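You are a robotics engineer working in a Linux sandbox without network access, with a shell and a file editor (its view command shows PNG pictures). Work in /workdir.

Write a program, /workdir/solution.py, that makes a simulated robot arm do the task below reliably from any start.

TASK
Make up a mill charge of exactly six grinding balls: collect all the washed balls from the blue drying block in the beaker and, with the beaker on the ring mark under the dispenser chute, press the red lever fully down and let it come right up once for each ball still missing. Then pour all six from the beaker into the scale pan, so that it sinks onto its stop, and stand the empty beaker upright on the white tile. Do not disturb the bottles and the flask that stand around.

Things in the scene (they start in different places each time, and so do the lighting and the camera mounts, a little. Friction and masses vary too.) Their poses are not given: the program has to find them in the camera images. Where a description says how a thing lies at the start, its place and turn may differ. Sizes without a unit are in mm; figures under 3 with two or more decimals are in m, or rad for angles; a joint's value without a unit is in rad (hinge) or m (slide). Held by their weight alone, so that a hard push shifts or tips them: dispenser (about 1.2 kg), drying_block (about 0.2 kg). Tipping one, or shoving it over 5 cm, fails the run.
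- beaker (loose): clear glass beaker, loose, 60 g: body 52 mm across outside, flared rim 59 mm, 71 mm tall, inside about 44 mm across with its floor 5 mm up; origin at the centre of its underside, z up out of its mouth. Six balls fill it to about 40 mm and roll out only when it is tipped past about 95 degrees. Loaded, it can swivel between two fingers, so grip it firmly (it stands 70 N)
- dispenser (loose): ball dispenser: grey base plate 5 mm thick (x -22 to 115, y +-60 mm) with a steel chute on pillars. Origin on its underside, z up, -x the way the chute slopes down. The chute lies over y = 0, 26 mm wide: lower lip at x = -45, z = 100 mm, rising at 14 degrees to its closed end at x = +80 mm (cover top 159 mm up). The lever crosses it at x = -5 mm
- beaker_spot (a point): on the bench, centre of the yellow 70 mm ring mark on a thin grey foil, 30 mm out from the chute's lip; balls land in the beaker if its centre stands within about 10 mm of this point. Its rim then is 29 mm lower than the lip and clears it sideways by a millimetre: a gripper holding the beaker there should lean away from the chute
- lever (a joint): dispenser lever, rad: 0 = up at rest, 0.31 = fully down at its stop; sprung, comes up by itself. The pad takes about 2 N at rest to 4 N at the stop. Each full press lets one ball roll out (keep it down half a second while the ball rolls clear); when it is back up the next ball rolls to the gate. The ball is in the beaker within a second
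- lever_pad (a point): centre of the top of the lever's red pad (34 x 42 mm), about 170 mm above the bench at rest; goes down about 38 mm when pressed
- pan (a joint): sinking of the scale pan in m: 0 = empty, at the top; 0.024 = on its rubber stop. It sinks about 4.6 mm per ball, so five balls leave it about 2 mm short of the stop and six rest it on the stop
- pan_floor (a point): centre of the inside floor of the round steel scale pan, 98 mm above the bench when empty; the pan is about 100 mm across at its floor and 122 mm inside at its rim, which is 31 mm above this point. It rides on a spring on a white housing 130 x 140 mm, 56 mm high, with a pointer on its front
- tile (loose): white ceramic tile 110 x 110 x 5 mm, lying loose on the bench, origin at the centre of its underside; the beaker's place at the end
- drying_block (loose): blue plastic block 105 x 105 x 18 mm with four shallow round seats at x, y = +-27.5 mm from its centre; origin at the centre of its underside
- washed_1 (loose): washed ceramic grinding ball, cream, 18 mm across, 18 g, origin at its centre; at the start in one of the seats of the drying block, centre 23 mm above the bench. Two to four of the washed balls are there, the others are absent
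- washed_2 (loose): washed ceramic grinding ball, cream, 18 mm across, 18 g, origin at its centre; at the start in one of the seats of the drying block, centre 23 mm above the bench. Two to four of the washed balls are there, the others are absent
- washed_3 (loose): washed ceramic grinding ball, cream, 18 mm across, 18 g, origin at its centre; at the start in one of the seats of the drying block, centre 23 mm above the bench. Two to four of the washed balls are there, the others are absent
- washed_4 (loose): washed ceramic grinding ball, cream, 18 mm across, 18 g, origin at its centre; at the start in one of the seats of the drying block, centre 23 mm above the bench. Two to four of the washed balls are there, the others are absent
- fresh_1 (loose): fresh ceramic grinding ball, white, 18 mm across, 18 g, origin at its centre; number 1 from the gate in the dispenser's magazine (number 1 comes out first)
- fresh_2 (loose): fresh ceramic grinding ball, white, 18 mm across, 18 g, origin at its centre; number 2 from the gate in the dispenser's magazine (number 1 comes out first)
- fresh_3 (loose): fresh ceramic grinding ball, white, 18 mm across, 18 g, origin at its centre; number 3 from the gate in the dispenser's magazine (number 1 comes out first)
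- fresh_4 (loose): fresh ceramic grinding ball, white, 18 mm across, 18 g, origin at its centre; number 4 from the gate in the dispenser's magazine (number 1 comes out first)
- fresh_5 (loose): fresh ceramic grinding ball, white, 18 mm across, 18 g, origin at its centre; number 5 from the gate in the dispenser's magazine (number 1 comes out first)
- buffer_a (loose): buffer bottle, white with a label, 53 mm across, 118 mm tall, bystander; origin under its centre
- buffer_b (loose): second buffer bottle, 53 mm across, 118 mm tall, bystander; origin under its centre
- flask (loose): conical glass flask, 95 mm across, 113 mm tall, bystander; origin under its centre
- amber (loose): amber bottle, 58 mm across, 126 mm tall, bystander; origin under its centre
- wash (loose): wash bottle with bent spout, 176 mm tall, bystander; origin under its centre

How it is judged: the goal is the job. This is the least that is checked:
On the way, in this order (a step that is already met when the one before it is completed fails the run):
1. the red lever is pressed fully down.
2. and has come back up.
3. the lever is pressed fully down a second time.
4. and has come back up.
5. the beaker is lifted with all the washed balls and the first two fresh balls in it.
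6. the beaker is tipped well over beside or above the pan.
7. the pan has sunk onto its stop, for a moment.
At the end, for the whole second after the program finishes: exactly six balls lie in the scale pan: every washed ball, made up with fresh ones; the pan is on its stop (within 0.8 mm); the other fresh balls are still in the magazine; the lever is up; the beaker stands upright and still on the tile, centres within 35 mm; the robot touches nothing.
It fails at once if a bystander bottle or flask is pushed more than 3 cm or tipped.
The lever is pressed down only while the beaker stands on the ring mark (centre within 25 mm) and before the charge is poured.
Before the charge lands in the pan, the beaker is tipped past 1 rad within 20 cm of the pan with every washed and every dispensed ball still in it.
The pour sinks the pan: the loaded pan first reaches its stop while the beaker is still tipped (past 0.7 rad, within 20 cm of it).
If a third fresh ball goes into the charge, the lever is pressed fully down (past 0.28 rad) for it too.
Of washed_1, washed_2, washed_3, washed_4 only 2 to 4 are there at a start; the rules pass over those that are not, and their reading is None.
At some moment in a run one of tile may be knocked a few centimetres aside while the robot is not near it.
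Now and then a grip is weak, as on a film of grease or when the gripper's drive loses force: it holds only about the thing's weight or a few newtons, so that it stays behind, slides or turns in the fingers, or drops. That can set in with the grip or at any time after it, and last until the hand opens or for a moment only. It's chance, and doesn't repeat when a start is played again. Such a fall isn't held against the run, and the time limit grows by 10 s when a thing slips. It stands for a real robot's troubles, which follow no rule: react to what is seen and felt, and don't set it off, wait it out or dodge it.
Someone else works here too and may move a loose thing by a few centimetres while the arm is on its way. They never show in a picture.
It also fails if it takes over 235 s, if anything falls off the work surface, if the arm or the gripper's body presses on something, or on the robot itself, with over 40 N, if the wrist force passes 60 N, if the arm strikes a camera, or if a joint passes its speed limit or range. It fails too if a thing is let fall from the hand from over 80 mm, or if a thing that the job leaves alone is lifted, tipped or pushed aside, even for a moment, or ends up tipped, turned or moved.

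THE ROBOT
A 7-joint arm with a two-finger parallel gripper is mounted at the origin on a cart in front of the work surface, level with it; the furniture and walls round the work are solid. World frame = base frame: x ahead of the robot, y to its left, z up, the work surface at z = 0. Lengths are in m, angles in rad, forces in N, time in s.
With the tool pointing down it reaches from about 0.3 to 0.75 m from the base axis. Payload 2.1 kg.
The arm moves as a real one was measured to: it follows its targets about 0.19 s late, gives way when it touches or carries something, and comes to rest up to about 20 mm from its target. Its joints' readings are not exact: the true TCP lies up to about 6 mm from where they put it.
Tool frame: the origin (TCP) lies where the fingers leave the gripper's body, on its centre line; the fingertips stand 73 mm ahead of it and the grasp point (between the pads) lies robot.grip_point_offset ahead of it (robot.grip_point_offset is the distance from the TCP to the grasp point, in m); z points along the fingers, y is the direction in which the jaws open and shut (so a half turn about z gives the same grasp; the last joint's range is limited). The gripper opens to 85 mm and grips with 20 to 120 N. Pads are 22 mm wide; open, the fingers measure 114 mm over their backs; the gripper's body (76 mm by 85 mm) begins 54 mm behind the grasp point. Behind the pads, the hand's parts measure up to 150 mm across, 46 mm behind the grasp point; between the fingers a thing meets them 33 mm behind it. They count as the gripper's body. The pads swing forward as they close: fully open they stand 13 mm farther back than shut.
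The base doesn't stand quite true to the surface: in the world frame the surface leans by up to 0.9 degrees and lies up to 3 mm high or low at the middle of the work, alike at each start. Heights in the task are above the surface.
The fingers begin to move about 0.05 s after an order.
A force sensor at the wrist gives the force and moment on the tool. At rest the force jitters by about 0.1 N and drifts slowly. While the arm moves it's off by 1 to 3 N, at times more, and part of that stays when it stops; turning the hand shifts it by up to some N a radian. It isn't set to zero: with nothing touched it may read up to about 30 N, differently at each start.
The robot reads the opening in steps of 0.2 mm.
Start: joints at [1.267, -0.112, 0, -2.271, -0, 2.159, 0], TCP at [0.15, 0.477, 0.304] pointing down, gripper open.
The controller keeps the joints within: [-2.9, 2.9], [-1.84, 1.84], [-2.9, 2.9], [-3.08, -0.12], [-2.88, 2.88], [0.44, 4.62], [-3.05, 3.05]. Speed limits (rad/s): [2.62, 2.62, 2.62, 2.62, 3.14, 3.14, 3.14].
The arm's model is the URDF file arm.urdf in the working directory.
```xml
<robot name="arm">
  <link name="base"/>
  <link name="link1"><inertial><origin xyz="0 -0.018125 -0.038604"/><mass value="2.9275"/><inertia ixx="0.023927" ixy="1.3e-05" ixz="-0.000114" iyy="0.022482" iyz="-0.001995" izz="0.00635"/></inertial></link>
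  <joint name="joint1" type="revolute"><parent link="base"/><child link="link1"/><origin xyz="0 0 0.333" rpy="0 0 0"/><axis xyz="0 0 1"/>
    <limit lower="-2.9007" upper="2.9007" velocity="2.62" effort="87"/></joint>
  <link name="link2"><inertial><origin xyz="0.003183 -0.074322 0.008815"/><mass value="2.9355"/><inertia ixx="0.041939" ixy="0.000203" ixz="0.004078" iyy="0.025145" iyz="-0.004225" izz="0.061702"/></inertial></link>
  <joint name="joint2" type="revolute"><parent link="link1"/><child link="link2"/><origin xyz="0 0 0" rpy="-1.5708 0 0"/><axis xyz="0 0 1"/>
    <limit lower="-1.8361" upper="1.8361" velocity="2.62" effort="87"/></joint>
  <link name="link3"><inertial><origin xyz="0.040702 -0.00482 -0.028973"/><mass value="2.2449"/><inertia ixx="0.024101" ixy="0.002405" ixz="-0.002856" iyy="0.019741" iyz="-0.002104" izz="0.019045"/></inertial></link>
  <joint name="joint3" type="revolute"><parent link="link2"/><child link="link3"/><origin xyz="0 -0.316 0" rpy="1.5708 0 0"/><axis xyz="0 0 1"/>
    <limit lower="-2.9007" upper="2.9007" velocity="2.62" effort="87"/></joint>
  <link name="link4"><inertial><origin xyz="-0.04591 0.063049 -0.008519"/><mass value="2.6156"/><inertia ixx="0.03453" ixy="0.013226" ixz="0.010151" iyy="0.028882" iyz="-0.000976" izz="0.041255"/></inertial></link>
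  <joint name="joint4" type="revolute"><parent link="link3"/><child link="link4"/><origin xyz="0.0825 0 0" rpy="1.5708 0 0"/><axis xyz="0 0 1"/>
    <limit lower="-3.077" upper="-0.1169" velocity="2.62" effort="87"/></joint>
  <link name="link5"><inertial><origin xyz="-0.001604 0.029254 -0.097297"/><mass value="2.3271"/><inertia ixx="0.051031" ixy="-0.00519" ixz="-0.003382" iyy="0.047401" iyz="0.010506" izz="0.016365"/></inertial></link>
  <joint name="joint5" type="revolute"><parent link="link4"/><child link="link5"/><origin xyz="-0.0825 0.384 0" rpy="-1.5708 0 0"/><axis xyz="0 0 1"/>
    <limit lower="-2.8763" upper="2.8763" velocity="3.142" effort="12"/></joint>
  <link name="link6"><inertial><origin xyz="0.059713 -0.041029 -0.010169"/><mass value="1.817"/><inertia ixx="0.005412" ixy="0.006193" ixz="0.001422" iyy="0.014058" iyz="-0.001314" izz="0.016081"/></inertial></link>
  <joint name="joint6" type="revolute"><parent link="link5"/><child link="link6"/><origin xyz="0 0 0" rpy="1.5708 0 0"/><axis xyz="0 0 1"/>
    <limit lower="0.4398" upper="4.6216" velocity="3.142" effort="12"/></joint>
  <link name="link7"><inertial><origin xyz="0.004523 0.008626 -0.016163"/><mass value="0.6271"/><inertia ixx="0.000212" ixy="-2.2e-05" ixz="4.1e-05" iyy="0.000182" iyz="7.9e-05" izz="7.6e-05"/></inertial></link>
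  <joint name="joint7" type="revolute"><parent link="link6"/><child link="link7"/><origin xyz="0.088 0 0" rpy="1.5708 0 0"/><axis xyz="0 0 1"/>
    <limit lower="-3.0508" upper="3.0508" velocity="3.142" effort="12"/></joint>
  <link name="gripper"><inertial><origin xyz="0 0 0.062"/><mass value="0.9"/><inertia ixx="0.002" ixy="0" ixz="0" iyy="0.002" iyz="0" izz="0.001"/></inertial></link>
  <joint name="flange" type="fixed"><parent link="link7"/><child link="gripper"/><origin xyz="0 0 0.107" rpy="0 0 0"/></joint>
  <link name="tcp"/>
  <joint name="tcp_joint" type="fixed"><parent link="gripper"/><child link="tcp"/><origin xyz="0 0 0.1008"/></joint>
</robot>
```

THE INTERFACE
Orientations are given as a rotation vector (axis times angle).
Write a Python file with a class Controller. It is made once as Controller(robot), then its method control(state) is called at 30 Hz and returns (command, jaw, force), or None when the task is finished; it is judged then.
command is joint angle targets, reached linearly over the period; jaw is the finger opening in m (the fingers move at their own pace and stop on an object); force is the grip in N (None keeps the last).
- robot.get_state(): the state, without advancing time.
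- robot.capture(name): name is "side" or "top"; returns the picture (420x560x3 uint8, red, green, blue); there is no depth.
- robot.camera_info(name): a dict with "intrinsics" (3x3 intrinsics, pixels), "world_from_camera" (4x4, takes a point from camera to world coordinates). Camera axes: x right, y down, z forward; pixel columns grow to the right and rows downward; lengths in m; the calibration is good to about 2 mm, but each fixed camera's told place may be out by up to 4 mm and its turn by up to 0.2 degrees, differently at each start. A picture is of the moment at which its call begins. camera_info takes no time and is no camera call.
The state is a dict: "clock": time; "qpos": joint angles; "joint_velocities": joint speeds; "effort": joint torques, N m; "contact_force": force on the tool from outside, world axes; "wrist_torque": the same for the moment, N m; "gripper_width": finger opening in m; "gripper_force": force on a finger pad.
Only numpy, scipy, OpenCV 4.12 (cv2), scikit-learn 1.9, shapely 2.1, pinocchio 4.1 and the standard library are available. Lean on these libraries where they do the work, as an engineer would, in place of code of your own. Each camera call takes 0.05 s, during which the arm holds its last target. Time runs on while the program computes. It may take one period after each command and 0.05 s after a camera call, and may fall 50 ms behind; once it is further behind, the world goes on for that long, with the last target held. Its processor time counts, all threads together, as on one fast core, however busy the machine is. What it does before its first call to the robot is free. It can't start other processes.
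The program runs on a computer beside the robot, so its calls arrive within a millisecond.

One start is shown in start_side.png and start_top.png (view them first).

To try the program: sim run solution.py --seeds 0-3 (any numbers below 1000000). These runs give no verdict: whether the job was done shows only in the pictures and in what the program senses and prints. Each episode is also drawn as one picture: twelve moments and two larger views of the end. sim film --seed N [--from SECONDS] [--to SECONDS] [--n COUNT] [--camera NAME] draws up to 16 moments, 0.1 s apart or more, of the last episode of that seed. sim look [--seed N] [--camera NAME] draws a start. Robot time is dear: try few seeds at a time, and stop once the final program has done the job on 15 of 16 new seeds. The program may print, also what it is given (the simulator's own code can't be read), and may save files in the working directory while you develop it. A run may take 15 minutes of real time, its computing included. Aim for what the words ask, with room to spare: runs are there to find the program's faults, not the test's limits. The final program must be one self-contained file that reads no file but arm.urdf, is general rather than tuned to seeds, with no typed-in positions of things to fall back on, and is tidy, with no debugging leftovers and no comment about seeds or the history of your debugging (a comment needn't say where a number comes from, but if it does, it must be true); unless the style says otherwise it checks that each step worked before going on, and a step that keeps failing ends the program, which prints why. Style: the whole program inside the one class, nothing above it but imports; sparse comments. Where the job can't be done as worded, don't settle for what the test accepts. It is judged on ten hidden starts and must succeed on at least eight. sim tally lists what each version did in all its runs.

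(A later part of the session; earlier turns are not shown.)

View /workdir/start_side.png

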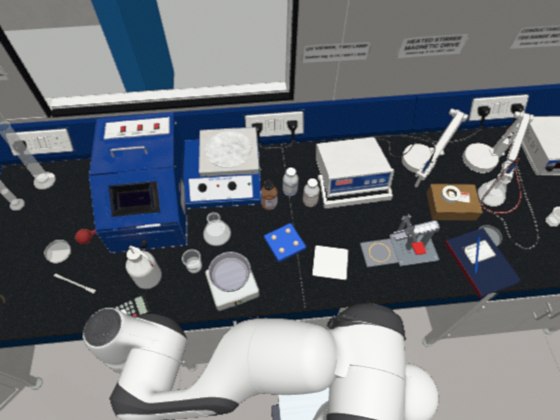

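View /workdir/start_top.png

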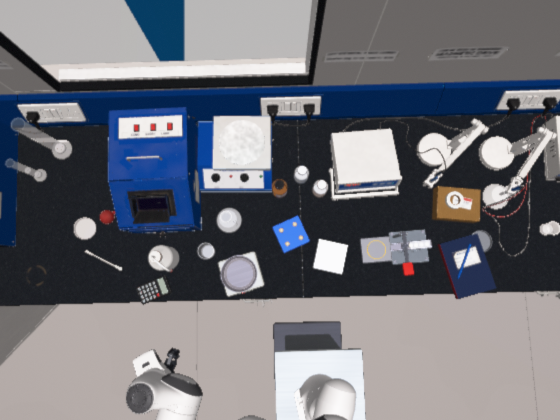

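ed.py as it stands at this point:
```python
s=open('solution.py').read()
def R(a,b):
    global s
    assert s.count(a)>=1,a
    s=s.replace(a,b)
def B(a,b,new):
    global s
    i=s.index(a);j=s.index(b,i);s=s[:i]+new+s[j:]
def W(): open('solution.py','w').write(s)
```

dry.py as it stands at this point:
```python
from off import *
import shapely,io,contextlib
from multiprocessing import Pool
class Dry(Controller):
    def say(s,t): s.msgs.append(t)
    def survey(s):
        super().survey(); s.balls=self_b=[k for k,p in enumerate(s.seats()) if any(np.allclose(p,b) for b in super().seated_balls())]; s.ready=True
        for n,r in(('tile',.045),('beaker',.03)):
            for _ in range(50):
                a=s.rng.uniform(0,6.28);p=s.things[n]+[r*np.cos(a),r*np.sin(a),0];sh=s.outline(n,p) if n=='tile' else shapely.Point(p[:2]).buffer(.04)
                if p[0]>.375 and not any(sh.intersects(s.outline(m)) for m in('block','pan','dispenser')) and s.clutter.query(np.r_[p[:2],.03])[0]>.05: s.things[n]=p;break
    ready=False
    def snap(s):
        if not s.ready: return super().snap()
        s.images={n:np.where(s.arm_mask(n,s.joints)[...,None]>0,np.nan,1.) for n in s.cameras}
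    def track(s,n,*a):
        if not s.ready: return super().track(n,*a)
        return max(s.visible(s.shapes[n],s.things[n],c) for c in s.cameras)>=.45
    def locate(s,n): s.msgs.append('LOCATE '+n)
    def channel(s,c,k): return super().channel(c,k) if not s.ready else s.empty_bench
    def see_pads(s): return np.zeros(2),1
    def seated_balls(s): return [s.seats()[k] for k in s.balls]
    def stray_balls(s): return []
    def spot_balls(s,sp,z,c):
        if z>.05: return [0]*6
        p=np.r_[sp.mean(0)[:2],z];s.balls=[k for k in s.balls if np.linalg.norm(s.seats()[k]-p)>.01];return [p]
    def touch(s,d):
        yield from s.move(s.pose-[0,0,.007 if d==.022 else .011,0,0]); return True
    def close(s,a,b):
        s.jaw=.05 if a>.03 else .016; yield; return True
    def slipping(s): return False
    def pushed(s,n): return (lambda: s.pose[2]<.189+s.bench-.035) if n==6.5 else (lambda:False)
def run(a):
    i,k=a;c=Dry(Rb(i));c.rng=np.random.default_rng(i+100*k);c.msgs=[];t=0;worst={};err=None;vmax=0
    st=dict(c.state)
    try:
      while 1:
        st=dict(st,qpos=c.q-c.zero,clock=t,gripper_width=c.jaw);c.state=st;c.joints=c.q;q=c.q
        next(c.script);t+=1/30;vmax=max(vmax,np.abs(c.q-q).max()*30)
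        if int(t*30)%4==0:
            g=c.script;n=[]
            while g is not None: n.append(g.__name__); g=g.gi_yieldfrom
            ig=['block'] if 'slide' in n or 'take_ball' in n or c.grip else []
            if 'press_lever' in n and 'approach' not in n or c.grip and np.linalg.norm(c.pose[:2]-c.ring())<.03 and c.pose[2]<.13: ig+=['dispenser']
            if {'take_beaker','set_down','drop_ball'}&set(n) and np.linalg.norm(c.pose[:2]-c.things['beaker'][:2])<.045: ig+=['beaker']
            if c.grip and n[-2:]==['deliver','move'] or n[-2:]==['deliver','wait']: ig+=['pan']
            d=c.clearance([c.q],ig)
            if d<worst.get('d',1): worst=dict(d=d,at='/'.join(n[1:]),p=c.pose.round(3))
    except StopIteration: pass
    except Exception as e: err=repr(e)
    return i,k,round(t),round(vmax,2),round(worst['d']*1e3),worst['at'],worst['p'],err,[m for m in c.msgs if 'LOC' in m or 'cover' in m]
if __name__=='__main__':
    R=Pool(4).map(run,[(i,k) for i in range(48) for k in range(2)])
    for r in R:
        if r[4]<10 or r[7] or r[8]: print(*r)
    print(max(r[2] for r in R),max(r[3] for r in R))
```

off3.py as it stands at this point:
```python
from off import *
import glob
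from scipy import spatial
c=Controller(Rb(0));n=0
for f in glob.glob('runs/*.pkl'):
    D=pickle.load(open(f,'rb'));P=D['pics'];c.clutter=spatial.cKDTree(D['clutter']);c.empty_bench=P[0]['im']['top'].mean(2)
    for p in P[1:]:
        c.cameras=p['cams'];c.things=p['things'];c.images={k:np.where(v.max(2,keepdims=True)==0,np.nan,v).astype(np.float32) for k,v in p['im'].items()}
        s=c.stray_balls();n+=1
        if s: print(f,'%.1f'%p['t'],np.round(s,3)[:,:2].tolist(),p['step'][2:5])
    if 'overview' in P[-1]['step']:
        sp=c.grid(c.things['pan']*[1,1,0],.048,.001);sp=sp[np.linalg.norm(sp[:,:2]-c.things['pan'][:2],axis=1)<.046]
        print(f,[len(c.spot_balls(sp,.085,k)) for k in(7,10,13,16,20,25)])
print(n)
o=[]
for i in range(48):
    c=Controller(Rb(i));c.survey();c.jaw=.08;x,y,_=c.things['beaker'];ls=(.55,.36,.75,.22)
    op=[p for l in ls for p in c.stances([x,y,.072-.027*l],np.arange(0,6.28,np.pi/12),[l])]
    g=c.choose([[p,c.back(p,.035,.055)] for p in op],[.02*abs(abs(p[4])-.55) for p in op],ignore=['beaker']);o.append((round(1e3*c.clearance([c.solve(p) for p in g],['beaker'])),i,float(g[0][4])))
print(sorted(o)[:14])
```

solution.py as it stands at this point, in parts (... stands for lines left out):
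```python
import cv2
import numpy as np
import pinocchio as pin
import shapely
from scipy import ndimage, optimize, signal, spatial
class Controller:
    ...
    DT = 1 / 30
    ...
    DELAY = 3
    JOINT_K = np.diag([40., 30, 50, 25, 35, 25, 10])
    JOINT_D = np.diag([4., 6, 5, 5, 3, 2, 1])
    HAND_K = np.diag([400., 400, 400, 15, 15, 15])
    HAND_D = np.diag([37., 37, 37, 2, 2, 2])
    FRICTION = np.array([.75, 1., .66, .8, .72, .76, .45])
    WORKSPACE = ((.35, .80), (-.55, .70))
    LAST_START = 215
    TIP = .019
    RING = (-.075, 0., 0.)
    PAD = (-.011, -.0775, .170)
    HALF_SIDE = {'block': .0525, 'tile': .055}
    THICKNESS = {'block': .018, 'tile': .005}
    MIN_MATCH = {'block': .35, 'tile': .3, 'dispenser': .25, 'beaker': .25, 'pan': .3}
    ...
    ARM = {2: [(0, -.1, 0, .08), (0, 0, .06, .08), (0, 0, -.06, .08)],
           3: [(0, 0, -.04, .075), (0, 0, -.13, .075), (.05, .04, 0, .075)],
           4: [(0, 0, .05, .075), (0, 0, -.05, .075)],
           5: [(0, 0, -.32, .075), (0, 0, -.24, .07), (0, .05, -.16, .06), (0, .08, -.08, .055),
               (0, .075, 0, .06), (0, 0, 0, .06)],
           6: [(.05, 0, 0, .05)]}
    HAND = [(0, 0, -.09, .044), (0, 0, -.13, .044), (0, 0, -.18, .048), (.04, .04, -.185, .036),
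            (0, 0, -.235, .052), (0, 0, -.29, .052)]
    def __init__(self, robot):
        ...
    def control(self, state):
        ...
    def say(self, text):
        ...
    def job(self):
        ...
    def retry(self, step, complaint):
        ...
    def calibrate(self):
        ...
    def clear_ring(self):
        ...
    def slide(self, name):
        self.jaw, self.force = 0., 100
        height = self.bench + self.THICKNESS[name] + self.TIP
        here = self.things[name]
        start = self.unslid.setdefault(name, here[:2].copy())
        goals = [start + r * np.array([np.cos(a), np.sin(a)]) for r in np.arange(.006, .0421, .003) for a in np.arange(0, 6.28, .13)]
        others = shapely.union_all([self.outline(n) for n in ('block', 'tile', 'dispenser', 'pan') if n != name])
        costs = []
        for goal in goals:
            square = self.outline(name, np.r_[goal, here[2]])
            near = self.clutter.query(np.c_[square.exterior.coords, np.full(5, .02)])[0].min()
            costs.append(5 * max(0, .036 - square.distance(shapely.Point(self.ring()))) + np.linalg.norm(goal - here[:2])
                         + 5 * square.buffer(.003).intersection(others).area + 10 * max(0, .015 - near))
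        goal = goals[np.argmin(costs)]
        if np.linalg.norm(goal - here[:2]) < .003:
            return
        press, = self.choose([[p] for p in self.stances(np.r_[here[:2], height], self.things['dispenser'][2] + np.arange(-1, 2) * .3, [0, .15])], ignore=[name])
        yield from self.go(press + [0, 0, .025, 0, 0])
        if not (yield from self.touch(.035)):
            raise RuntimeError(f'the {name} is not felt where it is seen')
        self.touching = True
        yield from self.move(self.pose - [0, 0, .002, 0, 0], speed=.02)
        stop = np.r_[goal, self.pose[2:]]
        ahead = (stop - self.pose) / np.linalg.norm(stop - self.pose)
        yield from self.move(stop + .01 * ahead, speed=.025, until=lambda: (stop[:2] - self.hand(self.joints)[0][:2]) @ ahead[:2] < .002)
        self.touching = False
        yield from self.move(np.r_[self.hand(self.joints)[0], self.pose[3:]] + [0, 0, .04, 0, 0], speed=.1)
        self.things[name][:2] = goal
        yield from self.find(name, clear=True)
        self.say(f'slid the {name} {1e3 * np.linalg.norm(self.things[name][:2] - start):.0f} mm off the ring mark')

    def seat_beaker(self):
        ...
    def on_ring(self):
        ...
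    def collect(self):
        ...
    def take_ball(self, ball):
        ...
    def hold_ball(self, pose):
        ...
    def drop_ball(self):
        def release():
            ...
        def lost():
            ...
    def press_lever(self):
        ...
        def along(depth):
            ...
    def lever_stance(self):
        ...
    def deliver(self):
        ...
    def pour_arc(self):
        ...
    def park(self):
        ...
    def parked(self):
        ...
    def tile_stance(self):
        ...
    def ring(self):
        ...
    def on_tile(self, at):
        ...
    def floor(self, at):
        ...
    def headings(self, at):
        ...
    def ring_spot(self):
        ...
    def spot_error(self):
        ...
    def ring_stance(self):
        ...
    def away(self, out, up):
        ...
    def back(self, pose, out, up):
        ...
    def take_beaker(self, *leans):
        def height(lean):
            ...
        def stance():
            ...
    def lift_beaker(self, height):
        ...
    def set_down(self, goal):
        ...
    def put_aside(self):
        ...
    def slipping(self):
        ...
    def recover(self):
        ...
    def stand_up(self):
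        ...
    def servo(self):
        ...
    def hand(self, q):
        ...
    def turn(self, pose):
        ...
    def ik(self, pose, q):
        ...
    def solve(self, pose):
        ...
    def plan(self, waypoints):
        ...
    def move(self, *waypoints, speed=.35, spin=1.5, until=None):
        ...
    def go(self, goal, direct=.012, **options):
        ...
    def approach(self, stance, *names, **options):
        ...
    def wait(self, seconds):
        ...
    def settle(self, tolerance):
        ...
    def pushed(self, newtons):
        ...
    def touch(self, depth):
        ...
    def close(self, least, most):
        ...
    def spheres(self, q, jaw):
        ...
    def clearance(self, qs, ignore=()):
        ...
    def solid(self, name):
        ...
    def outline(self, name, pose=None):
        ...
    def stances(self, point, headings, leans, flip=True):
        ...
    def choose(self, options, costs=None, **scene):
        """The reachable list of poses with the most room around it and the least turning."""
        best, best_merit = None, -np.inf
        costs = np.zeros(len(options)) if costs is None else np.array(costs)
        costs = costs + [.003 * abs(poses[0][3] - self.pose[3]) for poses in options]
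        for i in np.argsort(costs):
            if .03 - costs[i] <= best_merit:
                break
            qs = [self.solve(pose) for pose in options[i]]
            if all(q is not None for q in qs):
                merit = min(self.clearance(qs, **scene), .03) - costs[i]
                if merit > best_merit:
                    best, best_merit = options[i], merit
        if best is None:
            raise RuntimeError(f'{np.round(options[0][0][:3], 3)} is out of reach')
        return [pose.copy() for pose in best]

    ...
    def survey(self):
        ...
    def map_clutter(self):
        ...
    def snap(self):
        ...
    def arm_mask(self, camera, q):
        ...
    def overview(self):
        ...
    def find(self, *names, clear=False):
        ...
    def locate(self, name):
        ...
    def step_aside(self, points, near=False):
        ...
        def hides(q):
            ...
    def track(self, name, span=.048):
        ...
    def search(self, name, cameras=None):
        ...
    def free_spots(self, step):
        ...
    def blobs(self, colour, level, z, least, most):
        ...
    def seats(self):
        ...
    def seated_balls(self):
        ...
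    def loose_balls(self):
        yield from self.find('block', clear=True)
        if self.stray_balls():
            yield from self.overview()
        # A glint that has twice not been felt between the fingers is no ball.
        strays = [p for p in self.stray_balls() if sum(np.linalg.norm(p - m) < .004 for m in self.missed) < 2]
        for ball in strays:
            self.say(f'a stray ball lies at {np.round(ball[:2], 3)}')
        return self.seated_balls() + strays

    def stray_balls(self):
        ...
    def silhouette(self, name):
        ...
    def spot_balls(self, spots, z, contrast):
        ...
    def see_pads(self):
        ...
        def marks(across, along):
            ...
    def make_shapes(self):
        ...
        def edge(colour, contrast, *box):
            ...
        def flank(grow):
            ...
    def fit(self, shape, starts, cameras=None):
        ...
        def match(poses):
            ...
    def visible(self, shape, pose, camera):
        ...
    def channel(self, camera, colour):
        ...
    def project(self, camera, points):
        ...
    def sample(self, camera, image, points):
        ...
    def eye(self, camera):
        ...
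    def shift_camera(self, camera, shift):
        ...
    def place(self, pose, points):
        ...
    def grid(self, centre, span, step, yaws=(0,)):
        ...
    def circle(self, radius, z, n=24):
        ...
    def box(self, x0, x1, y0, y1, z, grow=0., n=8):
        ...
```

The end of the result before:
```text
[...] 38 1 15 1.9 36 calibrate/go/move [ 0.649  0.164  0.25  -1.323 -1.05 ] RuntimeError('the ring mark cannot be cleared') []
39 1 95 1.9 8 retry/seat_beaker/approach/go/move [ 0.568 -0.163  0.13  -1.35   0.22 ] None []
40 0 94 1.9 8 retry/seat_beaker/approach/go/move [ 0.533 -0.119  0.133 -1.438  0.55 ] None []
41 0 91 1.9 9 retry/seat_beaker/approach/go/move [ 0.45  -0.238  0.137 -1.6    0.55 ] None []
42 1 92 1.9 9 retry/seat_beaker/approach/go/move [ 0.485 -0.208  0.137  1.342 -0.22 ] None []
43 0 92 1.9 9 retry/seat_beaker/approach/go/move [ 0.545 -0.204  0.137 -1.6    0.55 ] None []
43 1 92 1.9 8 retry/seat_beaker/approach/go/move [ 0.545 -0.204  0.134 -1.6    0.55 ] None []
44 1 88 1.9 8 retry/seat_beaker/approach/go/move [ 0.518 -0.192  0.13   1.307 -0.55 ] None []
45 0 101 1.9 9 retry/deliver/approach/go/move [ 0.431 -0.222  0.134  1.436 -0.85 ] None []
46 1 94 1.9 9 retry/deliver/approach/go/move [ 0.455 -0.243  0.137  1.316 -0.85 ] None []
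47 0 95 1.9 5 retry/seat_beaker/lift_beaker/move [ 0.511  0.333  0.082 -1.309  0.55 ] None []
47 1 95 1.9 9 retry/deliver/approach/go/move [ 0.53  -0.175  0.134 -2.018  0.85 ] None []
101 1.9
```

```bash
cd /workdir; python - <<'E'
from ed import *
R("            if all(q is not None for q in qs):","            overhead = self.solve(np.r_[options[i][0][:2], .25, options[i][0][3:]])\n            if all(q is not None for q in qs + [overhead]):")
R("        goals = [start + r * np.array([np.cos(a), np.sin(a)]) for r in np.arange(.006, .0421, .003) for a in np.arange(0, 6.28, .13)]\n",
"""        # The block must not be shoved over 50 mm.
        distances = np.linspace(.006, .042 if name == 'block' else .09, 13)
        goals = [start + r * np.array([np.cos(a), np.sin(a)]) for r in distances for a in np.arange(0, 6.28, .13)]
""")
R("raise RuntimeError(f'{np.round(options[0][0][:3], 3)} is out of reach')","raise RuntimeError('no hand pose for the next step is within reach')")
W()
E
sed -i 's/r\[4\]<10/r[4]<7/; s/for k in range(2)/for k in range(1,5)/' dry.py; OMP_NUM_THREADS=1 python dry.py; sed -n 1,560p solution.py
```

```text
3 2 105 1.9 0 retry/seat_beaker/take_beaker/move [0.543 0.504 0.054 1.047 0.75 ] None []
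4 2 95 1.9 5 retry/seat_beaker/lift_beaker/move [ 0.517  0.304  0.058 -1.309  0.55 ] None []
11 4 88 1.9 4 retry/seat_beaker/lift_beaker/move [ 0.415  0.381  0.08  -1.309  0.55 ] None []
18 1 9 1.9 30 calibrate/go/move [ 0.492  0.432  0.25  -0.877 -1.05 ] RuntimeError('there is no way to [ 0.498  0.548  0.112 -1.047  0.55 ]') []
47 2 95 1.9 5 retry/seat_beaker/lift_beaker/move [ 0.509  0.333  0.082 -1.309  0.55 ] None []
105 1.9
import cv2
import numpy as np
import pinocchio as pin
import shapely
from scipy import ndimage, optimize, signal, spatial


class Controller:
    """Makes up a six-ball mill charge. Steps are generators that yield once per control period.

    A hand pose is (x, y, z of the grasp point, yaw, lean): the fingers point `lean` off the
    vertical towards the heading `yaw`. A thing's pose is (x, y, yaw) on the bench.
    """

    DT = 1 / 30
    # Servo model, fitted to the arm's logged torques.
    DELAY = 3
    JOINT_K = np.diag([40., 30, 50, 25, 35, 25, 10])
    JOINT_D = np.diag([4., 6, 5, 5, 3, 2, 1])
    HAND_K = np.diag([400., 400, 400, 15, 15, 15])
    HAND_D = np.diag([37., 37, 37, 2, 2, 2])
    FRICTION = np.array([.75, 1., .66, .8, .72, .76, .45])

    WORKSPACE = ((.35, .80), (-.55, .70))
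    LAST_START = 215
    TIP = .019
    RING = (-.075, 0., 0.)
    PAD = (-.011, -.0775, .170)
    HALF_SIDE = {'block': .0525, 'tile': .055}
    THICKNESS = {'block': .018, 'tile': .005}
    MIN_MATCH = {'block': .35, 'tile': .3, 'dispenser': .25, 'beaker': .25, 'pan': .3}
    # Spheres (x, y, z, radius) covering the arm, by joint, and the hand, from the grasp point.
    ARM = {2: [(0, -.1, 0, .08), (0, 0, .06, .08), (0, 0, -.06, .08)],
           3: [(0, 0, -.04, .075), (0, 0, -.13, .075), (.05, .04, 0, .075)],
           4: [(0, 0, .05, .075), (0, 0, -.05, .075)],
           5: [(0, 0, -.32, .075), (0, 0, -.24, .07), (0, .05, -.16, .06), (0, .08, -.08, .055),
               (0, .075, 0, .06), (0, 0, 0, .06)],
           6: [(.05, 0, 0, .05)]}
    HAND = [(0, 0, -.09, .044), (0, 0, -.13, .044), (0, 0, -.18, .048), (.04, .04, -.185, .036),
            (0, 0, -.235, .052), (0, 0, -.29, .052)]

    def __init__(self, robot):
        cv2.setNumThreads(1)
        self.model = pin.buildModelFromUrdf('arm.urdf')
        self.data = self.model.createData()
        self.tcp = self.model.getFrameId('tcp')
        self.flange = self.model.getFrameId('flange')
        self.shapes = self.make_shapes()
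        self.robot = robot
        self.reach = robot.grip_point_offset
        self.cameras = {}
        for name in ('top', 'side'):
            info = robot.camera_info(name)
            self.cameras[name] = info['intrinsics'] @ np.linalg.inv(info['world_from_camera'])[:3]
        self.state = robot.get_state()
        self.q = self.state['qpos'].copy()
        self.joints = self.q
        self.pose = np.r_[self.hand(self.q)[0], self.q[0] - self.q[6], 0]
        self.home = self.pose
        self.trail = [self.q] * (self.DELAY + 1)
        self.zero = np.zeros(7)
        self.load = np.zeros(7)
        self.touching = False
        self.jaw, self.force = .04, 40
        self.bench = 0.
        self.grip, self.lying, self.clutter = None, False, None
        self.blocked, self.missed = [], []
        self.images, self.things, self.unslid = {}, {}, {}
        self.script = self.job()

    def control(self, state):
        self.state = state
        self.joints = state['qpos'] + self.zero
        try:
            next(self.script)
        except StopIteration:
            return None
        except RuntimeError as why:
            self.say(f'giving up: {why}')
            return None
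        return self.servo() - self.zero, self.jaw, self.force

    def say(self, text):
        print(f'{self.state["clock"]:5.1f} s  {text}')

    # ---- the job

    def job(self):
        self.survey()
        washed = len(self.seated_balls())
        self.say(f'{washed} washed balls on the block')
        if not 2 <= washed <= 4:
            raise RuntimeError('expected two to four washed balls')
        yield from self.calibrate()
        yield from self.retry(self.seat_beaker, 'the beaker does not stay on the ring mark')
        yield from self.collect()
        for _ in range(6 - washed):
            yield from self.retry(self.press_lever, 'the lever cannot be pressed to its stop')
        yield from self.retry(self.deliver, 'six balls are not seen in the pan')
        self.say('done')

    def retry(self, step, complaint):
        for _ in range(4):
            if self.state['clock'] > self.LAST_START:
                raise RuntimeError(f'out of time: {complaint}')
            try:
                if (yield from step()):
                    return
            except InterruptedError:
                yield from self.recover()
        raise RuntimeError(complaint)

    def calibrate(self):
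        """Shows the pads to the top camera and solves for its offset and the joints' zeros."""
        rows, seen = [], []
        for name in ('beaker', 'block', 'tile', 'dispenser'):
            if len(seen) >= 4:
                break
            spots = self.grid(self.things[name], .15, .02)
            spots[:, 2] = .25
            glare = ndimage.maximum_filter(np.nan_to_num(self.channel('top', 'grey'), nan=255), 21)
            cost = self.sample('top', glare, spots).clip(90) / 200 + np.linalg.norm(spots[:, :2] - self.things[name][:2], axis=1)
            spots = spots[np.argsort(cost)[:30]]
            side = np.sign(self.pose[4]) or 1
            views = self.choose([[np.r_[p, np.arctan2(p[1], p[0]) - np.pi / 2, lean] for lean in (1.05 * side, -1.05 * side)]
                                 for p in spots], costs=np.sort(cost)[:30] / 10)
            for view in views:
                yield from self.go(view, spin=1.9)
                yield from self.wait(.2)
                shift, match = self.see_pads()
                if match > .4:
                    point, R = self.hand(self.joints)
                    J = pin.computeFrameJacobian(self.model, self.data, self.joints, self.tcp, pin.LOCAL_WORLD_ALIGNED)
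                    ray = point - self.eye('top')
                    flatten = np.c_[np.eye(2), -ray[:2] / ray[2]]
                    rows.append(np.c_[flatten @ (J[:3] - pin.skew(self.reach * R[:, 2]) @ J[3:]), np.eye(2)])
                    seen.append(shift)
        if len(seen) < 3:
            raise RuntimeError('the finger pads are not seen by the top camera')
        spread = np.r_[.004, .004, .004, .004, .02, .008, .004, .004, .004]
        A, b = np.vstack(rows), np.hstack(seen)
        x = spread * optimize.least_squares(lambda x: np.r_[(A @ (x * spread) - b) / .0007, x], np.zeros(9), loss='soft_l1').x
        self.say(f'calibrated to {1e3 * np.abs(A @ x - b).max():.1f} mm: {np.round(x * 1e3, 1)}')
        for name in self.cameras:
            self.shift_camera(name, -x[7:])
        for pose in self.things.values():
            pose[:2] -= x[7:]
        self.clutter = spatial.cKDTree(self.clutter.data - np.r_[x[7:], 0])
        for share in np.linspace(0, 1, 8):
            self.zero = share * x[:7]
            yield

    def clear_ring(self):
        """Slides the block or the tile just far enough aside if it lies on the ring mark."""
        yield from self.find('block', 'tile')
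        for name in ('tile', 'block'):
            for room in (.031, .027, .024):
                if self.outline(name).distance(shapely.Point(self.ring())) > room:
                    break
                yield from self.slide(name)
        if self.spot_error() > .0065:
            raise RuntimeError('the ring mark cannot be cleared')

    def slide(self, name):
        self.jaw, self.force = 0., 100
        height = self.bench + self.THICKNESS[name] + self.TIP
        here = self.things[name]
        start = self.unslid.setdefault(name, here[:2].copy())
        # The block must not be shoved over 50 mm.
        distances = np.linspace(.006, .042 if name == 'block' else .09, 13)
        goals = [start + r * np.array([np.cos(a), np.sin(a)]) for r in distances for a in np.arange(0, 6.28, .13)]
        others = shapely.union_all([self.outline(n) for n in ('block', 'tile', 'dispenser', 'pan') if n != name])
        costs = []
        for goal in goals:
            square = self.outline(name, np.r_[goal, here[2]])
            near = self.clutter.query(np.c_[square.exterior.coords, np.full(5, .02)])[0].min()
            costs.append(5 * max(0, .036 - square.distance(shapely.Point(self.ring()))) + np.linalg.norm(goal - here[:2])
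                         + 5 * square.buffer(.003).intersection(others).area + 10 * max(0, .015 - near))
        goal = goals[np.argmin(costs)]
        if np.linalg.norm(goal - here[:2]) < .003:
            return
        press, = self.choose([[p] for p in self.stances(np.r_[here[:2], height], self.things['dispenser'][2] + np.arange(-1, 2) * .3, [0, .15])], ignore=[name])
        yield from self.go(press + [0, 0, .025, 0, 0])
        if not (yield from self.touch(.035)):
            raise RuntimeError(f'the {name} is not felt where it is seen')
        self.touching = True
        yield from self.move(self.pose - [0, 0, .002, 0, 0], speed=.02)
        stop = np.r_[goal, self.pose[2:]]
        ahead = (stop - self.pose) / np.linalg.norm(stop - self.pose)
        yield from self.move(stop + .01 * ahead, speed=.025, until=lambda: (stop[:2] - self.hand(self.joints)[0][:2]) @ ahead[:2] < .002)
        self.touching = False
        yield from self.move(np.r_[self.hand(self.joints)[0], self.pose[3:]] + [0, 0, .04, 0, 0], speed=.1)
        self.things[name][:2] = goal
        yield from self.find(name, clear=True)
        self.say(f'slid the {name} {1e3 * np.linalg.norm(self.things[name][:2] - start):.0f} mm off the ring mark')

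    def seat_beaker(self):
        if np.linalg.norm(self.things['beaker'][:2] - self.ring()) > .04:
            yield from self.clear_ring()
        if not (yield from self.take_beaker(.55, .36, .75, .22)):
            return False
        if np.linalg.norm(self.pose[:2] - self.ring()) < .03:
            yield from self.lift_beaker(.012)
        else:
            yield from self.lift_beaker(.06)
            yield from self.approach(lambda: self.ring_stance() + self.away(.012, .05), 'dispenser', speed=.28)
            self.track('block'), self.track('tile')
            if self.spot_error() > .0065:
                self.say('the ring mark is covered')
                yield from self.put_aside()
                return False
            goal = self.ring_stance()
            yield from self.go(goal + self.away(.012, .05))
            yield from self.move(goal + self.away(.01, .035), goal + self.away(.003, .022), speed=.06)
        yield from self.set_down(self.ring_stance())
        yield from self.find('beaker', 'dispenser')
        return self.on_ring()

    def on_ring(self):
        error = np.linalg.norm(self.things['beaker'][:2] - self.ring())
        self.say(f'the beaker is {1e3 * error:.0f} mm from the middle of the ring')
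        return error < .0075 and not self.lying

    def collect(self):
        """Puts every ball that lies on the block or about the bench into the beaker."""
        if self.lying:
            yield from self.retry(self.stand_up, 'the beaker cannot be stood up')
        balls = yield from self.loose_balls()
        failures = 0
        while balls:
            if failures > 4 or self.state['clock'] > self.LAST_START:
                raise RuntimeError('the loose balls cannot be got into the beaker')
            balls.sort(key=lambda p: -np.linalg.norm(p[:2] - self.pose[:2]))
            moved = (yield from self.take_ball(balls.pop())) and (yield from self.drop_ball())
            if not moved:
                yield from self.overview()
            if not moved or not balls:
                balls = yield from self.loose_balls()
                failures += bool(balls)

    def take_ball(self, ball):
        self.jaw, self.force = .038, 30
        yield from self.step_aside(ball + self.circle(.018, 0, 8), near=True)
        self.snap()
        found = self.spot_balls(self.grid(ball * [1, 1, 0], .012, .001), ball[2], 12)
        if not found:
            self.say('the ball is no longer where it was')
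            return False
        # Seated, the ball's centre is 5 mm above the block; loose, 9 mm above the bench.
        seated = ball[2] > .02
        centre = found[0] + [0, 0, self.bench]
        options = self.stances(centre, np.arange(0, 6.28, np.pi / 12), [0] if seated else [0, .5])
        costs = [.02 * abs(p[4]) for p in options]
        grasp, = self.choose([[self.hold_ball(p)] for p in options], costs, ignore=['block'])
        yield from self.go(grasp + [0, 0, .026, 0, 0])
        yield from self.settle(.002)
        if not (yield from self.move(grasp + [0, 0, .007, 0, 0], speed=.05, until=self.pushed(5))):
            yield from self.touch(.022)
        level = self.hand(self.joints)[0][2]
        held = abs(level - grasp[2]) < .009
        if held:
            if seated:
                self.bench = level - self.TIP + .0013 - self.THICKNESS['block']
            yield from self.move(np.r_[self.pose[:2], level + (.003 if seated or grasp[4] else .005), self.pose[3:]], speed=.03)
            held = yield from self.close(.012, .021)
        if not held:
            self.say('missed the ball')
            self.missed.append(ball)
            self.jaw = .038
            yield from self.wait(.3)
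        yield from self.move(self.pose + [0, 0, .007, 0, 0], speed=.02)
        yield from self.move(self.pose + [0, 0, .035, 0, 0], speed=.15)
        return held

    def hold_ball(self, pose):
        """The hand pose that has a ball between its fingertips at the given pose."""
        return pose - np.r_[.0155 * self.turn(pose)[:, 2], 0, 0]

    def drop_ball(self):
        def release():
            at = self.things['beaker'][:2]
            options = self.stances(np.r_[at, self.floor(at) + .081], self.headings(at), [.55])
            return self.choose([[self.hold_ball(p)] for p in options], ignore=['beaker'])[0]

        def lost():
            return self.state['gripper_width'] < .01

        if not lost():
            yield from self.approach(lambda: self.back(release(), .038, .022), 'beaker', speed=.2, until=lost)
        if not lost():
            goal = release()
            yield from self.go(self.back(goal, .005, .014), until=lost, direct=.05)
            yield from self.move(goal, speed=.05, until=lost)
            yield from self.settle(.002)
        held = not lost()
        if not held:
            self.say('the ball slipped out')
        self.jaw = .026
        yield from self.wait(.4)
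        yield from self.move(self.back(self.pose, .02 * held, .04), speed=.2)
        return held

    def press_lever(self):
        self.jaw, self.force = 0., 100
        yield from self.approach(lambda: self.lever_stance() + [0, 0, .02, 0, 0], 'dispenser', 'beaker')
        if not self.on_ring():
            yield from self.retry(self.seat_beaker, 'the beaker does not stay on the ring mark')
            return False
        top = self.lever_stance()
        yaw = self.things['dispenser'][2]

        def along(depth):
            # The lever swings square to the sloping chute, and its pad bulges outwards on the way.
            x, y = depth / 4 - .002, -.003 * np.clip(depth / .02, 0, 1)
            return top + [x * np.cos(yaw) - y * np.sin(yaw), x * np.sin(yaw) + y * np.cos(yaw), -depth, 0, 0]

        yield from self.go(along(-.01), direct=.03)
        yield from self.settle(.002)
        stopped = self.pushed(6.5)
        if not (yield from self.move(along(0), along(.024), speed=.04, until=stopped)):
            yield from self.move(along(.05), speed=.014, until=stopped)
        self.touching = True
        yield from self.move(self.pose - [0, 0, .001, 0, 0], speed=.02)
        yield from self.wait(.7)
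        depth = top[2] - self.hand(self.joints)[0][2]
        self.touching = False
        yield from self.move(along(min(depth, .02)), along(0), along(-.02), speed=.05)
        yield from self.wait(.5)
        self.say(f'the lever went down {1e3 * depth:.0f} mm')
        return .029 < depth < .045

    def lever_stance(self):
        dispenser = self.things['dispenser']
        point = self.place(dispenser, [self.PAD])[0] + [0, 0, self.bench + self.TIP]
        return self.choose([[p] for p in self.stances(point, [dispenser[2] + np.pi / 2], [0])], ignore=['dispenser'])[0]

    def deliver(self):
        yield from self.collect()
        if not (yield from self.take_beaker(.85)):
            return False
        yield from self.lift_beaker(.06)
        yield from self.approach(lambda: self.pour_arc()[0], 'pan', speed=.25, spin=1.)
        arc = self.pour_arc()
        yield from self.go(arc[0], speed=.15)
        yield from self.move(*arc[1:4], speed=.15, spin=.8)
        yield from self.move(*arc[4:], speed=.1, spin=.3)
        yield from self.wait(1.5)
        yield from self.move(*[p + [0, 0, .01, 0, 0] for p in arc[-2:1:-1]], speed=.2)
        yield from self.retry(self.park, 'the beaker does not stay on the tile')
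        yield from self.overview()
        spots = self.grid(self.things['pan'] * [1, 1, 0], .048, .001)
        count = len(self.spot_balls(spots[np.linalg.norm(spots[:, :2] - self.things['pan'][:2], axis=1) < .046], .085, 13))
        self.say(f'{count} balls in the pan')
        if not self.parked():
            yield from self.retry(self.park, 'the beaker does not stay on the tile')
        return count == 6

    def pour_arc(self):
        """Hand poses that tip the beaker about the lower lip of its mouth, just over the pan."""
        lean, height = self.grip['lean'], self.grip['height']
        options = []
        for yaw in self.pose[3] + np.arange(-6, 7) * .2:
            ahead = np.sign(lean) * np.array([np.cos(yaw), np.sin(yaw), 0])
            arc = []
            for tilt in (.4, .8, 1.1, 1.35, 1.55, 1.8, 2.05):
                c, s = np.cos(tilt), np.sin(tilt)
                lip = np.r_[self.things['pan'][:2], self.bench + .141 + .071 * max(c, -.08)] - .02 * ahead
                point = lip - (.071 - height) * (s * ahead + [0, 0, c]) - .0295 * (c * ahead - [0, 0, s])
                arc.append(np.r_[point, yaw, lean - np.sign(lean) * tilt])
            options.append(arc)
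        return self.choose(options, ignore=['pan'])

    def park(self):
        if not self.grip:
            if not (yield from self.take_beaker(.55, .75)):
                return False
            yield from self.lift_beaker(.05)
        yield from self.find('tile')
        yield from self.approach(lambda: self.tile_stance() + [0, 0, .045, 0, 0], 'tile')
        goal = self.tile_stance()
        yield from self.go(goal + [0, 0, .03, 0, 0])
        yield from self.set_down(goal)
        yield from self.find('tile', 'beaker')
        return self.parked()

    def parked(self):
        error = np.linalg.norm((self.things['beaker'] - self.things['tile'])[:2])
        self.say(f'the beaker is {1e3 * error:.0f} mm from the middle of the tile')
        return error < .022 and not self.lying

    def tile_stance(self):
        point = np.r_[self.things['tile'][:2], self.bench + self.THICKNESS['tile'] + self.grip['height']]
        return self.choose([[p] for p in self.stances(point, np.arange(0, 6.28, np.pi / 12), [self.grip['lean']], flip=False)])[0]

    # ---- handling the beaker

    def ring(self):
        return self.place(self.things['dispenser'], [self.RING])[0, :2]

    def on_tile(self, at):
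        return self.outline('tile').buffer(-.015).contains(shapely.Point(at[:2]))

    def floor(self, at):
        return self.bench + self.THICKNESS['tile'] * self.on_tile(at)

    def headings(self, at):
        """The directions in which the fingers may point at a beaker; by the chute, only towards it."""
        if np.linalg.norm(at - self.ring()) < .04:
            return self.things['dispenser'][2] + np.arange(-2, 3) * .15
        return np.arange(0, 6.28, np.pi / 12)

    def ring_spot(self):
        """The place nearest the middle of the ring where the beaker clears the block and the tile."""
        spots = self.grid(np.r_[self.ring(), 0], .012, .001)[:, :2]
        room = shapely.distance(shapely.points(spots), self.outline('block') | self.outline('tile'))
        return spots[np.argmin(np.linalg.norm(spots - self.ring(), axis=1) + 10 * (.03 - room).clip(0))]

    def spot_error(self):
        return np.linalg.norm(self.ring_spot() - self.ring())

    def ring_stance(self):
        lean = self.grip['lean']
        headings = self.headings(self.ring()) + np.pi * (lean < 0)
        point = np.r_[self.ring_spot(), self.bench + self.grip['height']]
        return self.choose([[p] for p in self.stances(point, headings, [lean], flip=False)], ignore=['block'])[0]

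    def away(self, out, up):
        """A step away from the chute and upwards."""
        yaw = self.things['dispenser'][2]
        return np.array([-out * np.cos(yaw), -out * np.sin(yaw), up, 0, 0])

    def back(self, pose, out, up):
        """A pose raised and drawn back, so that the top camera sees past the hand."""
        return pose + np.r_[-out * np.sign(pose[4]) * np.array([np.cos(pose[3]), np.sin(pose[3])]), up, 0, 0]

    def take_beaker(self, *leans):
        def height(lean):
            # Any deeper and the rim wedges between the finger links.
            return .072 - .027 * abs(lean)

        def stance():
            x, y, yaw = self.things['beaker']
            if self.lying:
                point = self.place(self.things['beaker'], [(height(1.05) - .0355, 0, self.floor([x, y]) + .028)])[0]
                options, costs = self.stances(point, [yaw], [1.05 - np.pi / 2]), None
            else:
                options = [p for lean in leans for p in
                           self.stances([x, y, self.floor([x, y]) + height(lean)], self.headings(np.array([x, y])), [lean])]
                costs = [.02 * abs(abs(p[4]) - leans[0]) + .02 * sum(np.abs(p - b).max() < .3 for b in self.blocked) for p in options]
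            return self.choose([[p, self.back(p, .035, .055)] for p in options], costs, ignore=['beaker'])

        self.jaw, self.force = .08, 54
        yield from self.approach(lambda: stance()[1], 'beaker')
        grasp = stance()[0]
        yield from self.go(grasp + [0, 0, .045, 0, 0], direct=.05)
        if (yield from self.move(grasp, speed=.055, until=self.pushed(5))):
            self.blocked.append(grasp)
        else:
            yield from self.settle(.0015)
            if (yield from self.close(.046, .06)):
                lean = grasp[4] - np.sign(grasp[4]) * np.pi / 2 * self.lying
                self.grip = dict(lean=lean, height=height(lean), width=self.state['gripper_width'], watched=True,
                                 origin=None if self.lying else grasp)
                self.lying = False
                return True
        self.say('missed the beaker')
        self.jaw = .08
        yield from self.wait(.5)
        yield from self.move(self.pose + [0, 0, .045, 0, 0], self.back(self.pose, .035, .065), speed=.1)
        yield from self.find('beaker', clear=True)
        return False

    def lift_beaker(self, height):
        start = self.pose
        if np.linalg.norm(start[:2] - self.ring()) < .04 and height > .02:
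            out = .012 + max(0, -(start[:2] - self.ring()) @ self.away(1, 0)[:2])
            yield from self.move(start + [0, 0, .008, 0, 0], start + self.away(out - .005, .021), start + self.away(out, .035),
                                 start + self.away(out, height), speed=.05)
        else:
            yield from self.move(start + [0, 0, height, 0, 0], speed=.08)

    def set_down(self, goal):
        self.grip['watched'] = False
        if not (yield from self.move(goal + [0, 0, .011, 0, 0], speed=.04, until=self.pushed(4))):
            yield from self.settle(.0015)
            yield from self.touch(.011 + self.grip['height'] - .022)
        self.touching = True
        yield from self.move(np.r_[self.pose[:2], self.hand(self.joints)[0][2], self.pose[3:]], speed=.02)
        self.jaw, self.grip = .08, None
        yield from self.wait(.5)
        self.touching = False
        self.things['beaker'][:2] = self.pose[:2]
        yield from self.move(self.pose + [0, 0, .03, 0, 0], self.back(self.pose, .035, .06), speed=.15)

    def put_aside(self):
        """Stands the held beaker on the nearest free piece of bench."""
        taken = shapely.union_all([self.outline(name) for name in ('block', 'tile', 'dispenser', 'pan')])
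        spots = self.grid(np.r_[self.pose[:2], self.bench + self.grip['height']], .16, .02)
        spots = spots[(shapely.distance(shapely.points(spots[:, :2]), taken) > .032) & (spots[:, 0] > self.WORKSPACE[0][0] + .04)]
        options = [np.r_[p, self.pose[3] + turn, self.grip['lean']] for p in spots for turn in (0, -.7, .7)]
        goal, = self.choose([[p] for p in options], [np.linalg.norm(p[:2] - self.pose[:2]) / 8 for p in options])
        yield from self.go(goal + [0, 0, .03, 0, 0], speed=.25)
        yield from self.set_down(goal)

    def slipping(self):
        return abs(self.state['gripper_width'] - self.grip['width']) > .003 or self.state['gripper_force'] < .4 * self.force

    def recover(self):
        """After the grip on the beaker gave way: frees the hand and takes stock."""
        self.say('the grip on the beaker gave way')
        self.grip['watched'] = False
        yield from self.wait(.2)
        origin = self.grip['origin']
        if self.state['gripper_width'] < .04:
            self.jaw, self.grip = .08, None
            yield from self.wait(.5)
            yield from self.move(self.pose + [0, 0, .04, 0, 0], speed=.1)
        elif origin is not None and np.linalg.norm((self.pose - origin)[:2]) < .025:
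            if self.pose[2] > origin[2] + .03:
                yield from self.move(np.r_[self.pose[:2], origin[2] + .03, origin[3:]], speed=.08, until=self.pushed(5))
            yield from self.set_down(origin)
        else:
            yield from self.put_aside()
        yield from self.overview()

    def stand_up(self):
        if (yield from self.take_beaker()):
            yield from self.lift_beaker(.05)
            yield from self.put_aside()
            yield from self.overview()
        return not self.lying

    # ---- motion

    def servo(self):
        """The target that makes the soft, sticky arm follow self.q."""
        past = self.trail
        v = (self.q - past[-1]) / self.DT
        a = (self.q - 2 * past[-1] + past[-2]) / self.DT ** 2
        error = past[-self.DELAY] - self.joints
        self.trail = past[1:] + [self.q]
        J = pin.computeFrameJacobian(self.model, self.data, self.q, self.flange, pin.LOCAL_WORLD_ALIGNED)
        K = self.JOINT_K + J.T @ self.HAND_K @ J
        D = self.JOINT_D + J.T @ self.HAND_D @ J
        drive = v / .004
        if not self.touching:
            self.load = np.clip(self.load + 1.5 * self.DT * K @ error.clip(-.01, .01), -4, 4)
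            drive = drive + .8 * np.tanh(error / .0025)
        inertia = pin.crba(self.model, self.data, self.q)
        torque = D @ v + inertia @ a.clip(-4, 4) + self.FRICTION * drive.clip(-1, 1) + self.load
        return self.q + np.linalg.solve(K, torque)

    def hand(self, q):
        pin.framesForwardKinematics(self.model, self.data, q)
        frame = self.data.oMf[self.tcp]
        return frame.translation + self.reach * frame.rotation[:, 2], frame.rotation.copy()

    def turn(self, pose):
        return pin.rpy.rpyToMatrix(np.pi, -pose[4], pose[3])
```

```bash
cd /workdir; python - <<'E'
import glob,pickle,numpy as np
for f in glob.glob('runs/*.pkl'):
    L=pickle.load(open(f,'rb'))['log'];w=np.array([l['gripper_width'] if l['jaw']==0 and l['gripper_force']>45 and 'close' not in l['step'] else np.nan for l in L]);seg=[s[~np.isnan(s)] for s in np.split(w,np.where(np.isnan(w))[0])]
    print(f,[round(1e3*np.ptp(s),1) for s in seg if len(s)>30])
from ed import *
R("""            overhead = self.solve(np.r_[options[i][0][:2], .25, options[i][0][3:]])
            if all(q is not None for q in qs + [overhead]):""","""            overhead = [self.solve(np.r_[pose[:2], .26, pose[3:]]) for pose in options[i][:2]]
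            if all(q is not None for q in qs + overhead):""")
R("self.grip['width']) > .003 or","self.grip['width']) > .0017 or")
R("""        else:
            yield from self.put_aside()
        yield from self.overview()
""","""        else:
            tilt = self.pose[4] - self.grip['lean']
            if abs(tilt) > 1:
                yield from self.move(self.pose + [0, 0, .04, 0, .5 * np.sign(tilt) - tilt], speed=.15)
            yield from self.put_aside()
        yield from self.overview()
""")
B("        stopped = self.pushed(6.5)","        self.touching = True","""        firm, jammed = self.pushed(6.5), self.pushed(14)
        if not (yield from self.move(along(0), along(.024), speed=.04, until=jammed)):
            yield from self.move(along(.05), speed=.014, until=lambda: jammed() or (firm() and travel() > .032))
""")
R("        yield from self.go(along(-.01)","""        def travel():
            return top[2] - self.hand(self.joints)[0][2]

        yield from self.go(along(-.01)""")
R("depth = top[2] - self.hand(self.joints)[0][2]","depth = travel()")
R("        seated = ball[2] > .02\n","        seated = np.isclose(ball[2], self.seats()[0, 2])\n")
R("loose, 9 mm above the bench.","loose, 9 mm above what it lies on.")
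R("""        for ball in strays:
""","""        for ball in strays:
            ball[2] += self.THICKNESS['block'] * self.outline('block').contains(shapely.Point(ball[:2]))
""")
R("            self.track('block'), self.track('tile')\n","            for name in ('block', 'tile'):\n                self.track(name)\n")
R("f'calibrated to {1e3 * np.abs(A @ x - b).max():.1f} mm: {np.round(x * 1e3, 1)}'","f'hand and camera agree to {1e3 * np.abs(A @ x - b).max():.1f} mm'")
R("        press, = self.choose([[p] for p in self.stances(np.r_[here[:2], height], self.things['dispenser'][2] + np.arange(-1, 2) * .3, [0, .15])], ignore=[name])","        options = self.stances(np.r_[here[:2], height], self.headings(self.ring()), [0, .15])\n        press, = self.choose([[p] for p in options], ignore=[name])")
W()
E
sed -i 's/for k in range(1,5)/for k in (1,5,6)/; s/return (lambda: s.pose\[2\]<.189+s.bench-.035) if n==6.5/return (lambda: True) if n==6.5/' dry.py; OMP_NUM_THREADS=1 python dry.py; sed -n 600,1060p solution.py | awk 'length>135' ; python mkdev.py; sim run dev.py --seeds 100-107 | grep -v 'from the middle\|went down'
```

```text
runs/0.43529.pkl [np.float64(0.0), np.float64(0.0), np.float64(0.0), np.float64(0.0), np.float64(0.0), np.float64(0.0), np.float64(0.0), np.float64(0.0), np.float64(0.0), np.float64(0.0), np.float64(0.0)]
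runs/0.45002.pkl [np.float64(0.0), np.float64(0.0)]
runs/0.46547.pkl [np.float64(0.0), np.float64(0.2)]
runs/0.43974.pkl [np.float64(0.0), np.float64(0.0), np.float64(0.5)]
runs/0.46829.pkl [np.float64(0.0), np.float64(0.2)]
runs/0.46679.pkl [np.float64(0.2), np.float64(0.2), np.float64(0.5)]
runs/0.46533.pkl [np.float64(0.0), np.float64(0.0), np.float64(0.0), np.float64(0.2)]
runs/0.44289.pkl [np.float64(0.0), np.float64(0.0), np.float64(0.0), np.float64(0.0)]
runs/0.46511.pkl [np.float64(0.0), np.float64(0.0)]
runs/0.44849.pkl [np.float64(0.0), np.float64(0.2)]
runs/0.46310.pkl [np.float64(0.0)]
runs/0.43740.pkl [np.float64(0.0), np.float64(0.0)]
3 6 97 1.9 2 retry/seat_beaker/take_beaker/go/move [0.547 0.489 0.192 0.785 0.359] None []
5 5 98 1.9 -3 retry/seat_beaker/take_beaker/approach/go/move [ 0.41  -0.322  0.141 -1.8    0.   ] None []
16 5 101 1.9 6 retry/seat_beaker/take_beaker/settle/wait [ 0.538  0.328  0.066 -1.833  0.22 ] None []
19 6 91 1.9 8 retry/seat_beaker/approach/go/move [ 0.533 -0.193  0.133 -1.774  0.55 ] RuntimeError('there is no way to [0.15  0.477 0.248 1.267 0.   ]') []
104 1.9
                             ((jaw / 2 + .005, .005 - 2 * jaw ** 2, .012), (jaw / 2 + .014, -.028, .018), (.035 + jaw / 4, -.055, .021))]
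            chute = [(x, y, .111 + x / 4 + z) for x in np.arange(-.045, .09, .012) for y in (-.013, .013) for z in (0, .028 * (x > -.02))]
            base = {'dispenser': self.box(-.13, .12, -.066, .066, 0, .004), 'pan': self.circle(.1, .03), 'beaker': self.circle(.028, 0),
        cells = np.stack(np.meshgrid(np.arange(x0 + .02, x1 + .1, .006), np.arange(y0, y1, .006), np.arange(.005, .26, .01), indexing='ij'), -1)
        full, thin = (np.all([self.sample(name, np.float32(m), cells) > .5 for name, m in views.items()], axis=0) for views in (masks, white))
            yield from self.step_aside(np.vstack([self.place(self.things[n], 1.15 * part[2][-1]) for n in missing for part in self.shapes[n]]))
            change = self.sample('top', change, points) * (shapely.distance(shapely.points(spots[:, :2]), self.outline('tile') | self.outline('block')) > 0)
        depth = .003 * ndimage.distance_transform_edt(ndimage.binary_fill_holes(self.sample('top', self.channel('top', colour), cells) > level))
        known += [shapely.MultiPoint(self.seats()[:, :2]).buffer(.012), shapely.MultiPoint(self.outline('tile').exterior.coords).buffer(.012)]
            return np.array([(x, side * (half + grow), .026) for x, half in ((-.03, .0235), (-.02, .024), (.02, .026), (.032, .029)) for side in (-1, 1)])
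                'beaker': [('grey', 40, [circle(.0275, .071), circle(.0335, .071)]), ('grey', 40, [circle(.0275, .071), circle(.0215, .071)]),
seed 100: ran (134.76 s, 2.69 s of it while the program computed)
  peaks (forces smoothed over 0.04 s; joint_speed as a share of its limit): {'wrist_N': 8.0, 'joint_speed': 0.63}; upsets: ['tile knocked at 16.1 s']
  printed:
      0.0 s  4 washed balls on the block
      9.9 s  hand and camera agree to 0.7 mm
     17.2 s  the grip on the beaker gave way
     29.7 s  the grip on the beaker gave way
    132.9 s  6 balls in the pan
    132.9 s  done
    key 0.43431
seed 101: ran (117.71 s, 2.44 s of it while the program computed)
  peaks (forces smoothed over 0.04 s; joint_speed as a share of its limit): {'wrist_N': 8.14, 'joint_speed': 0.63}; upsets: ['tile knocked at 29.9 s']
  printed:
      0.0 s  3 washed balls on the block
      9.4 s  hand and camera agree to 0.6 mm
     40.0 s  the ball slipped out
    116.0 s  6 balls in the pan
    116.0 s  done
    key 0.44479
seed 102: ran (124.07 s, 2.5 s of it while the program computed)
  peaks (forces smoothed over 0.04 s; joint_speed as a share of its limit): {'wrist_N': 5.54, 'joint_speed': 0.63}; upsets: ['beaker was moved 26 mm at 2.3 s', 'tile knocked at 46.8 s']
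  printed:
      0.0 s  4 washed balls on the block
      9.2 s  hand and camera agree to 0.4 mm
     16.7 s  slid the tile 13 mm off the ring mark
     62.4 s  the ball slipped out
    122.5 s  giving up: the beaker does not stay on the ring mark
    key 0.47025
seed 103: ran (55.94 s, 1.94 s of it while the program computed)
  peaks (forces smoothed over 0.04 s; joint_speed as a share of its limit): {'wrist_N': 6.01, 'joint_speed': 0.63}; upsets: ['beaker was moved 18 mm at 2.3 s', 'tile knocked at 29.5 s']
  printed:
      0.0 s  3 washed balls on the block
      9.3 s  hand and camera agree to 0.5 mm
     16.0 s  the grip on the beaker gave way
     29.5 s  the grip on the beaker gave way
     38.9 s  the beaker lies at [0.423 0.035]
     44.7 s  missed the beaker
     51.7 s  missed the beaker
     54.5 s  giving up: the beaker does not stay on the ring mark
    key 0.45089
seed 104: ran (125.96 s, 3.23 s of it while the program computed)
  peaks (forces smoothed over 0.04 s; joint_speed as a share of its limit): {'wrist_N': 8.36, 'joint_speed': 0.63}; upsets: ['tile knocked at 24.9 s']
  printed:
      0.0 s  2 washed balls on the block
      9.7 s  hand and camera agree to 0.6 mm
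     92.9 s  the grip on the beaker gave way
    124.2 s  6 balls in the pan
    124.2 s  done
    key 0.44044
seed 105: ran (107.25 s, 2.05 s of it while the program computed)
  peaks (forces smoothed over 0.04 s; joint_speed as a share of its limit): {'wrist_N': 8.06, 'joint_speed': 0.63}; upsets: ['beaker was moved 29 mm at 14.0 s', 'tile knocked at 39.6 s']
  printed:
      0.0 s  3 washed balls on the block
      9.7 s  hand and camera agree to 0.7 mm
    105.6 s  6 balls in the pan
    105.6 s  done
    key 0.45223
seed 106: ran (113.6 s, 2.1 s of it while the program computed)
  peaks (forces smoothed over 0.04 s; joint_speed as a share of its limit): {'wrist_N': 7.95, 'joint_speed': 0.63}; upsets: ['tile knocked at 43.8 s']
  printed:
      0.0 s  3 washed balls on the block
      9.4 s  hand and camera agree to 0.5 mm
     17.0 s  slid the block 23 mm off the ring mark
    111.9 s  6 balls in the pan
    111.9 s  done
    key 0.43134
seed 107: ran (109.18 s, 2.78 s of it while the program computed)
  peaks (forces smoothed over 0.04 s; joint_speed as a share of its limit): {'wrist_N': 8.41, 'joint_speed': 0.63}; upsets: ['tile knocked at 15.8 s']
  printed:
      0.0 s  3 washed balls on the block
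      9.8 s  hand and camera agree to 0.7 mm
    107.5 s  6 balls in the pan
    107.5 s  done
    key 0.44006
seed 100 drawn, picture: /workdir/pics/film_78_100.png
seed 101 drawn, picture: /workdir/pics/film_78_101.png
seed 102 drawn, picture: /workdir/pics/film_78_102.png
seed 103 drawn, picture: /workdir/pics/film_78_103.png
seed 104 drawn, picture: /workdir/pics/film_78_104.png
seed 105 drawn, picture: /workdir/pics/film_78_105.png
seed 106 drawn, picture: /workdir/pics/film_78_106.png
seed 107 drawn, picture: /workdir/pics/film_78_107.png
8 run
```

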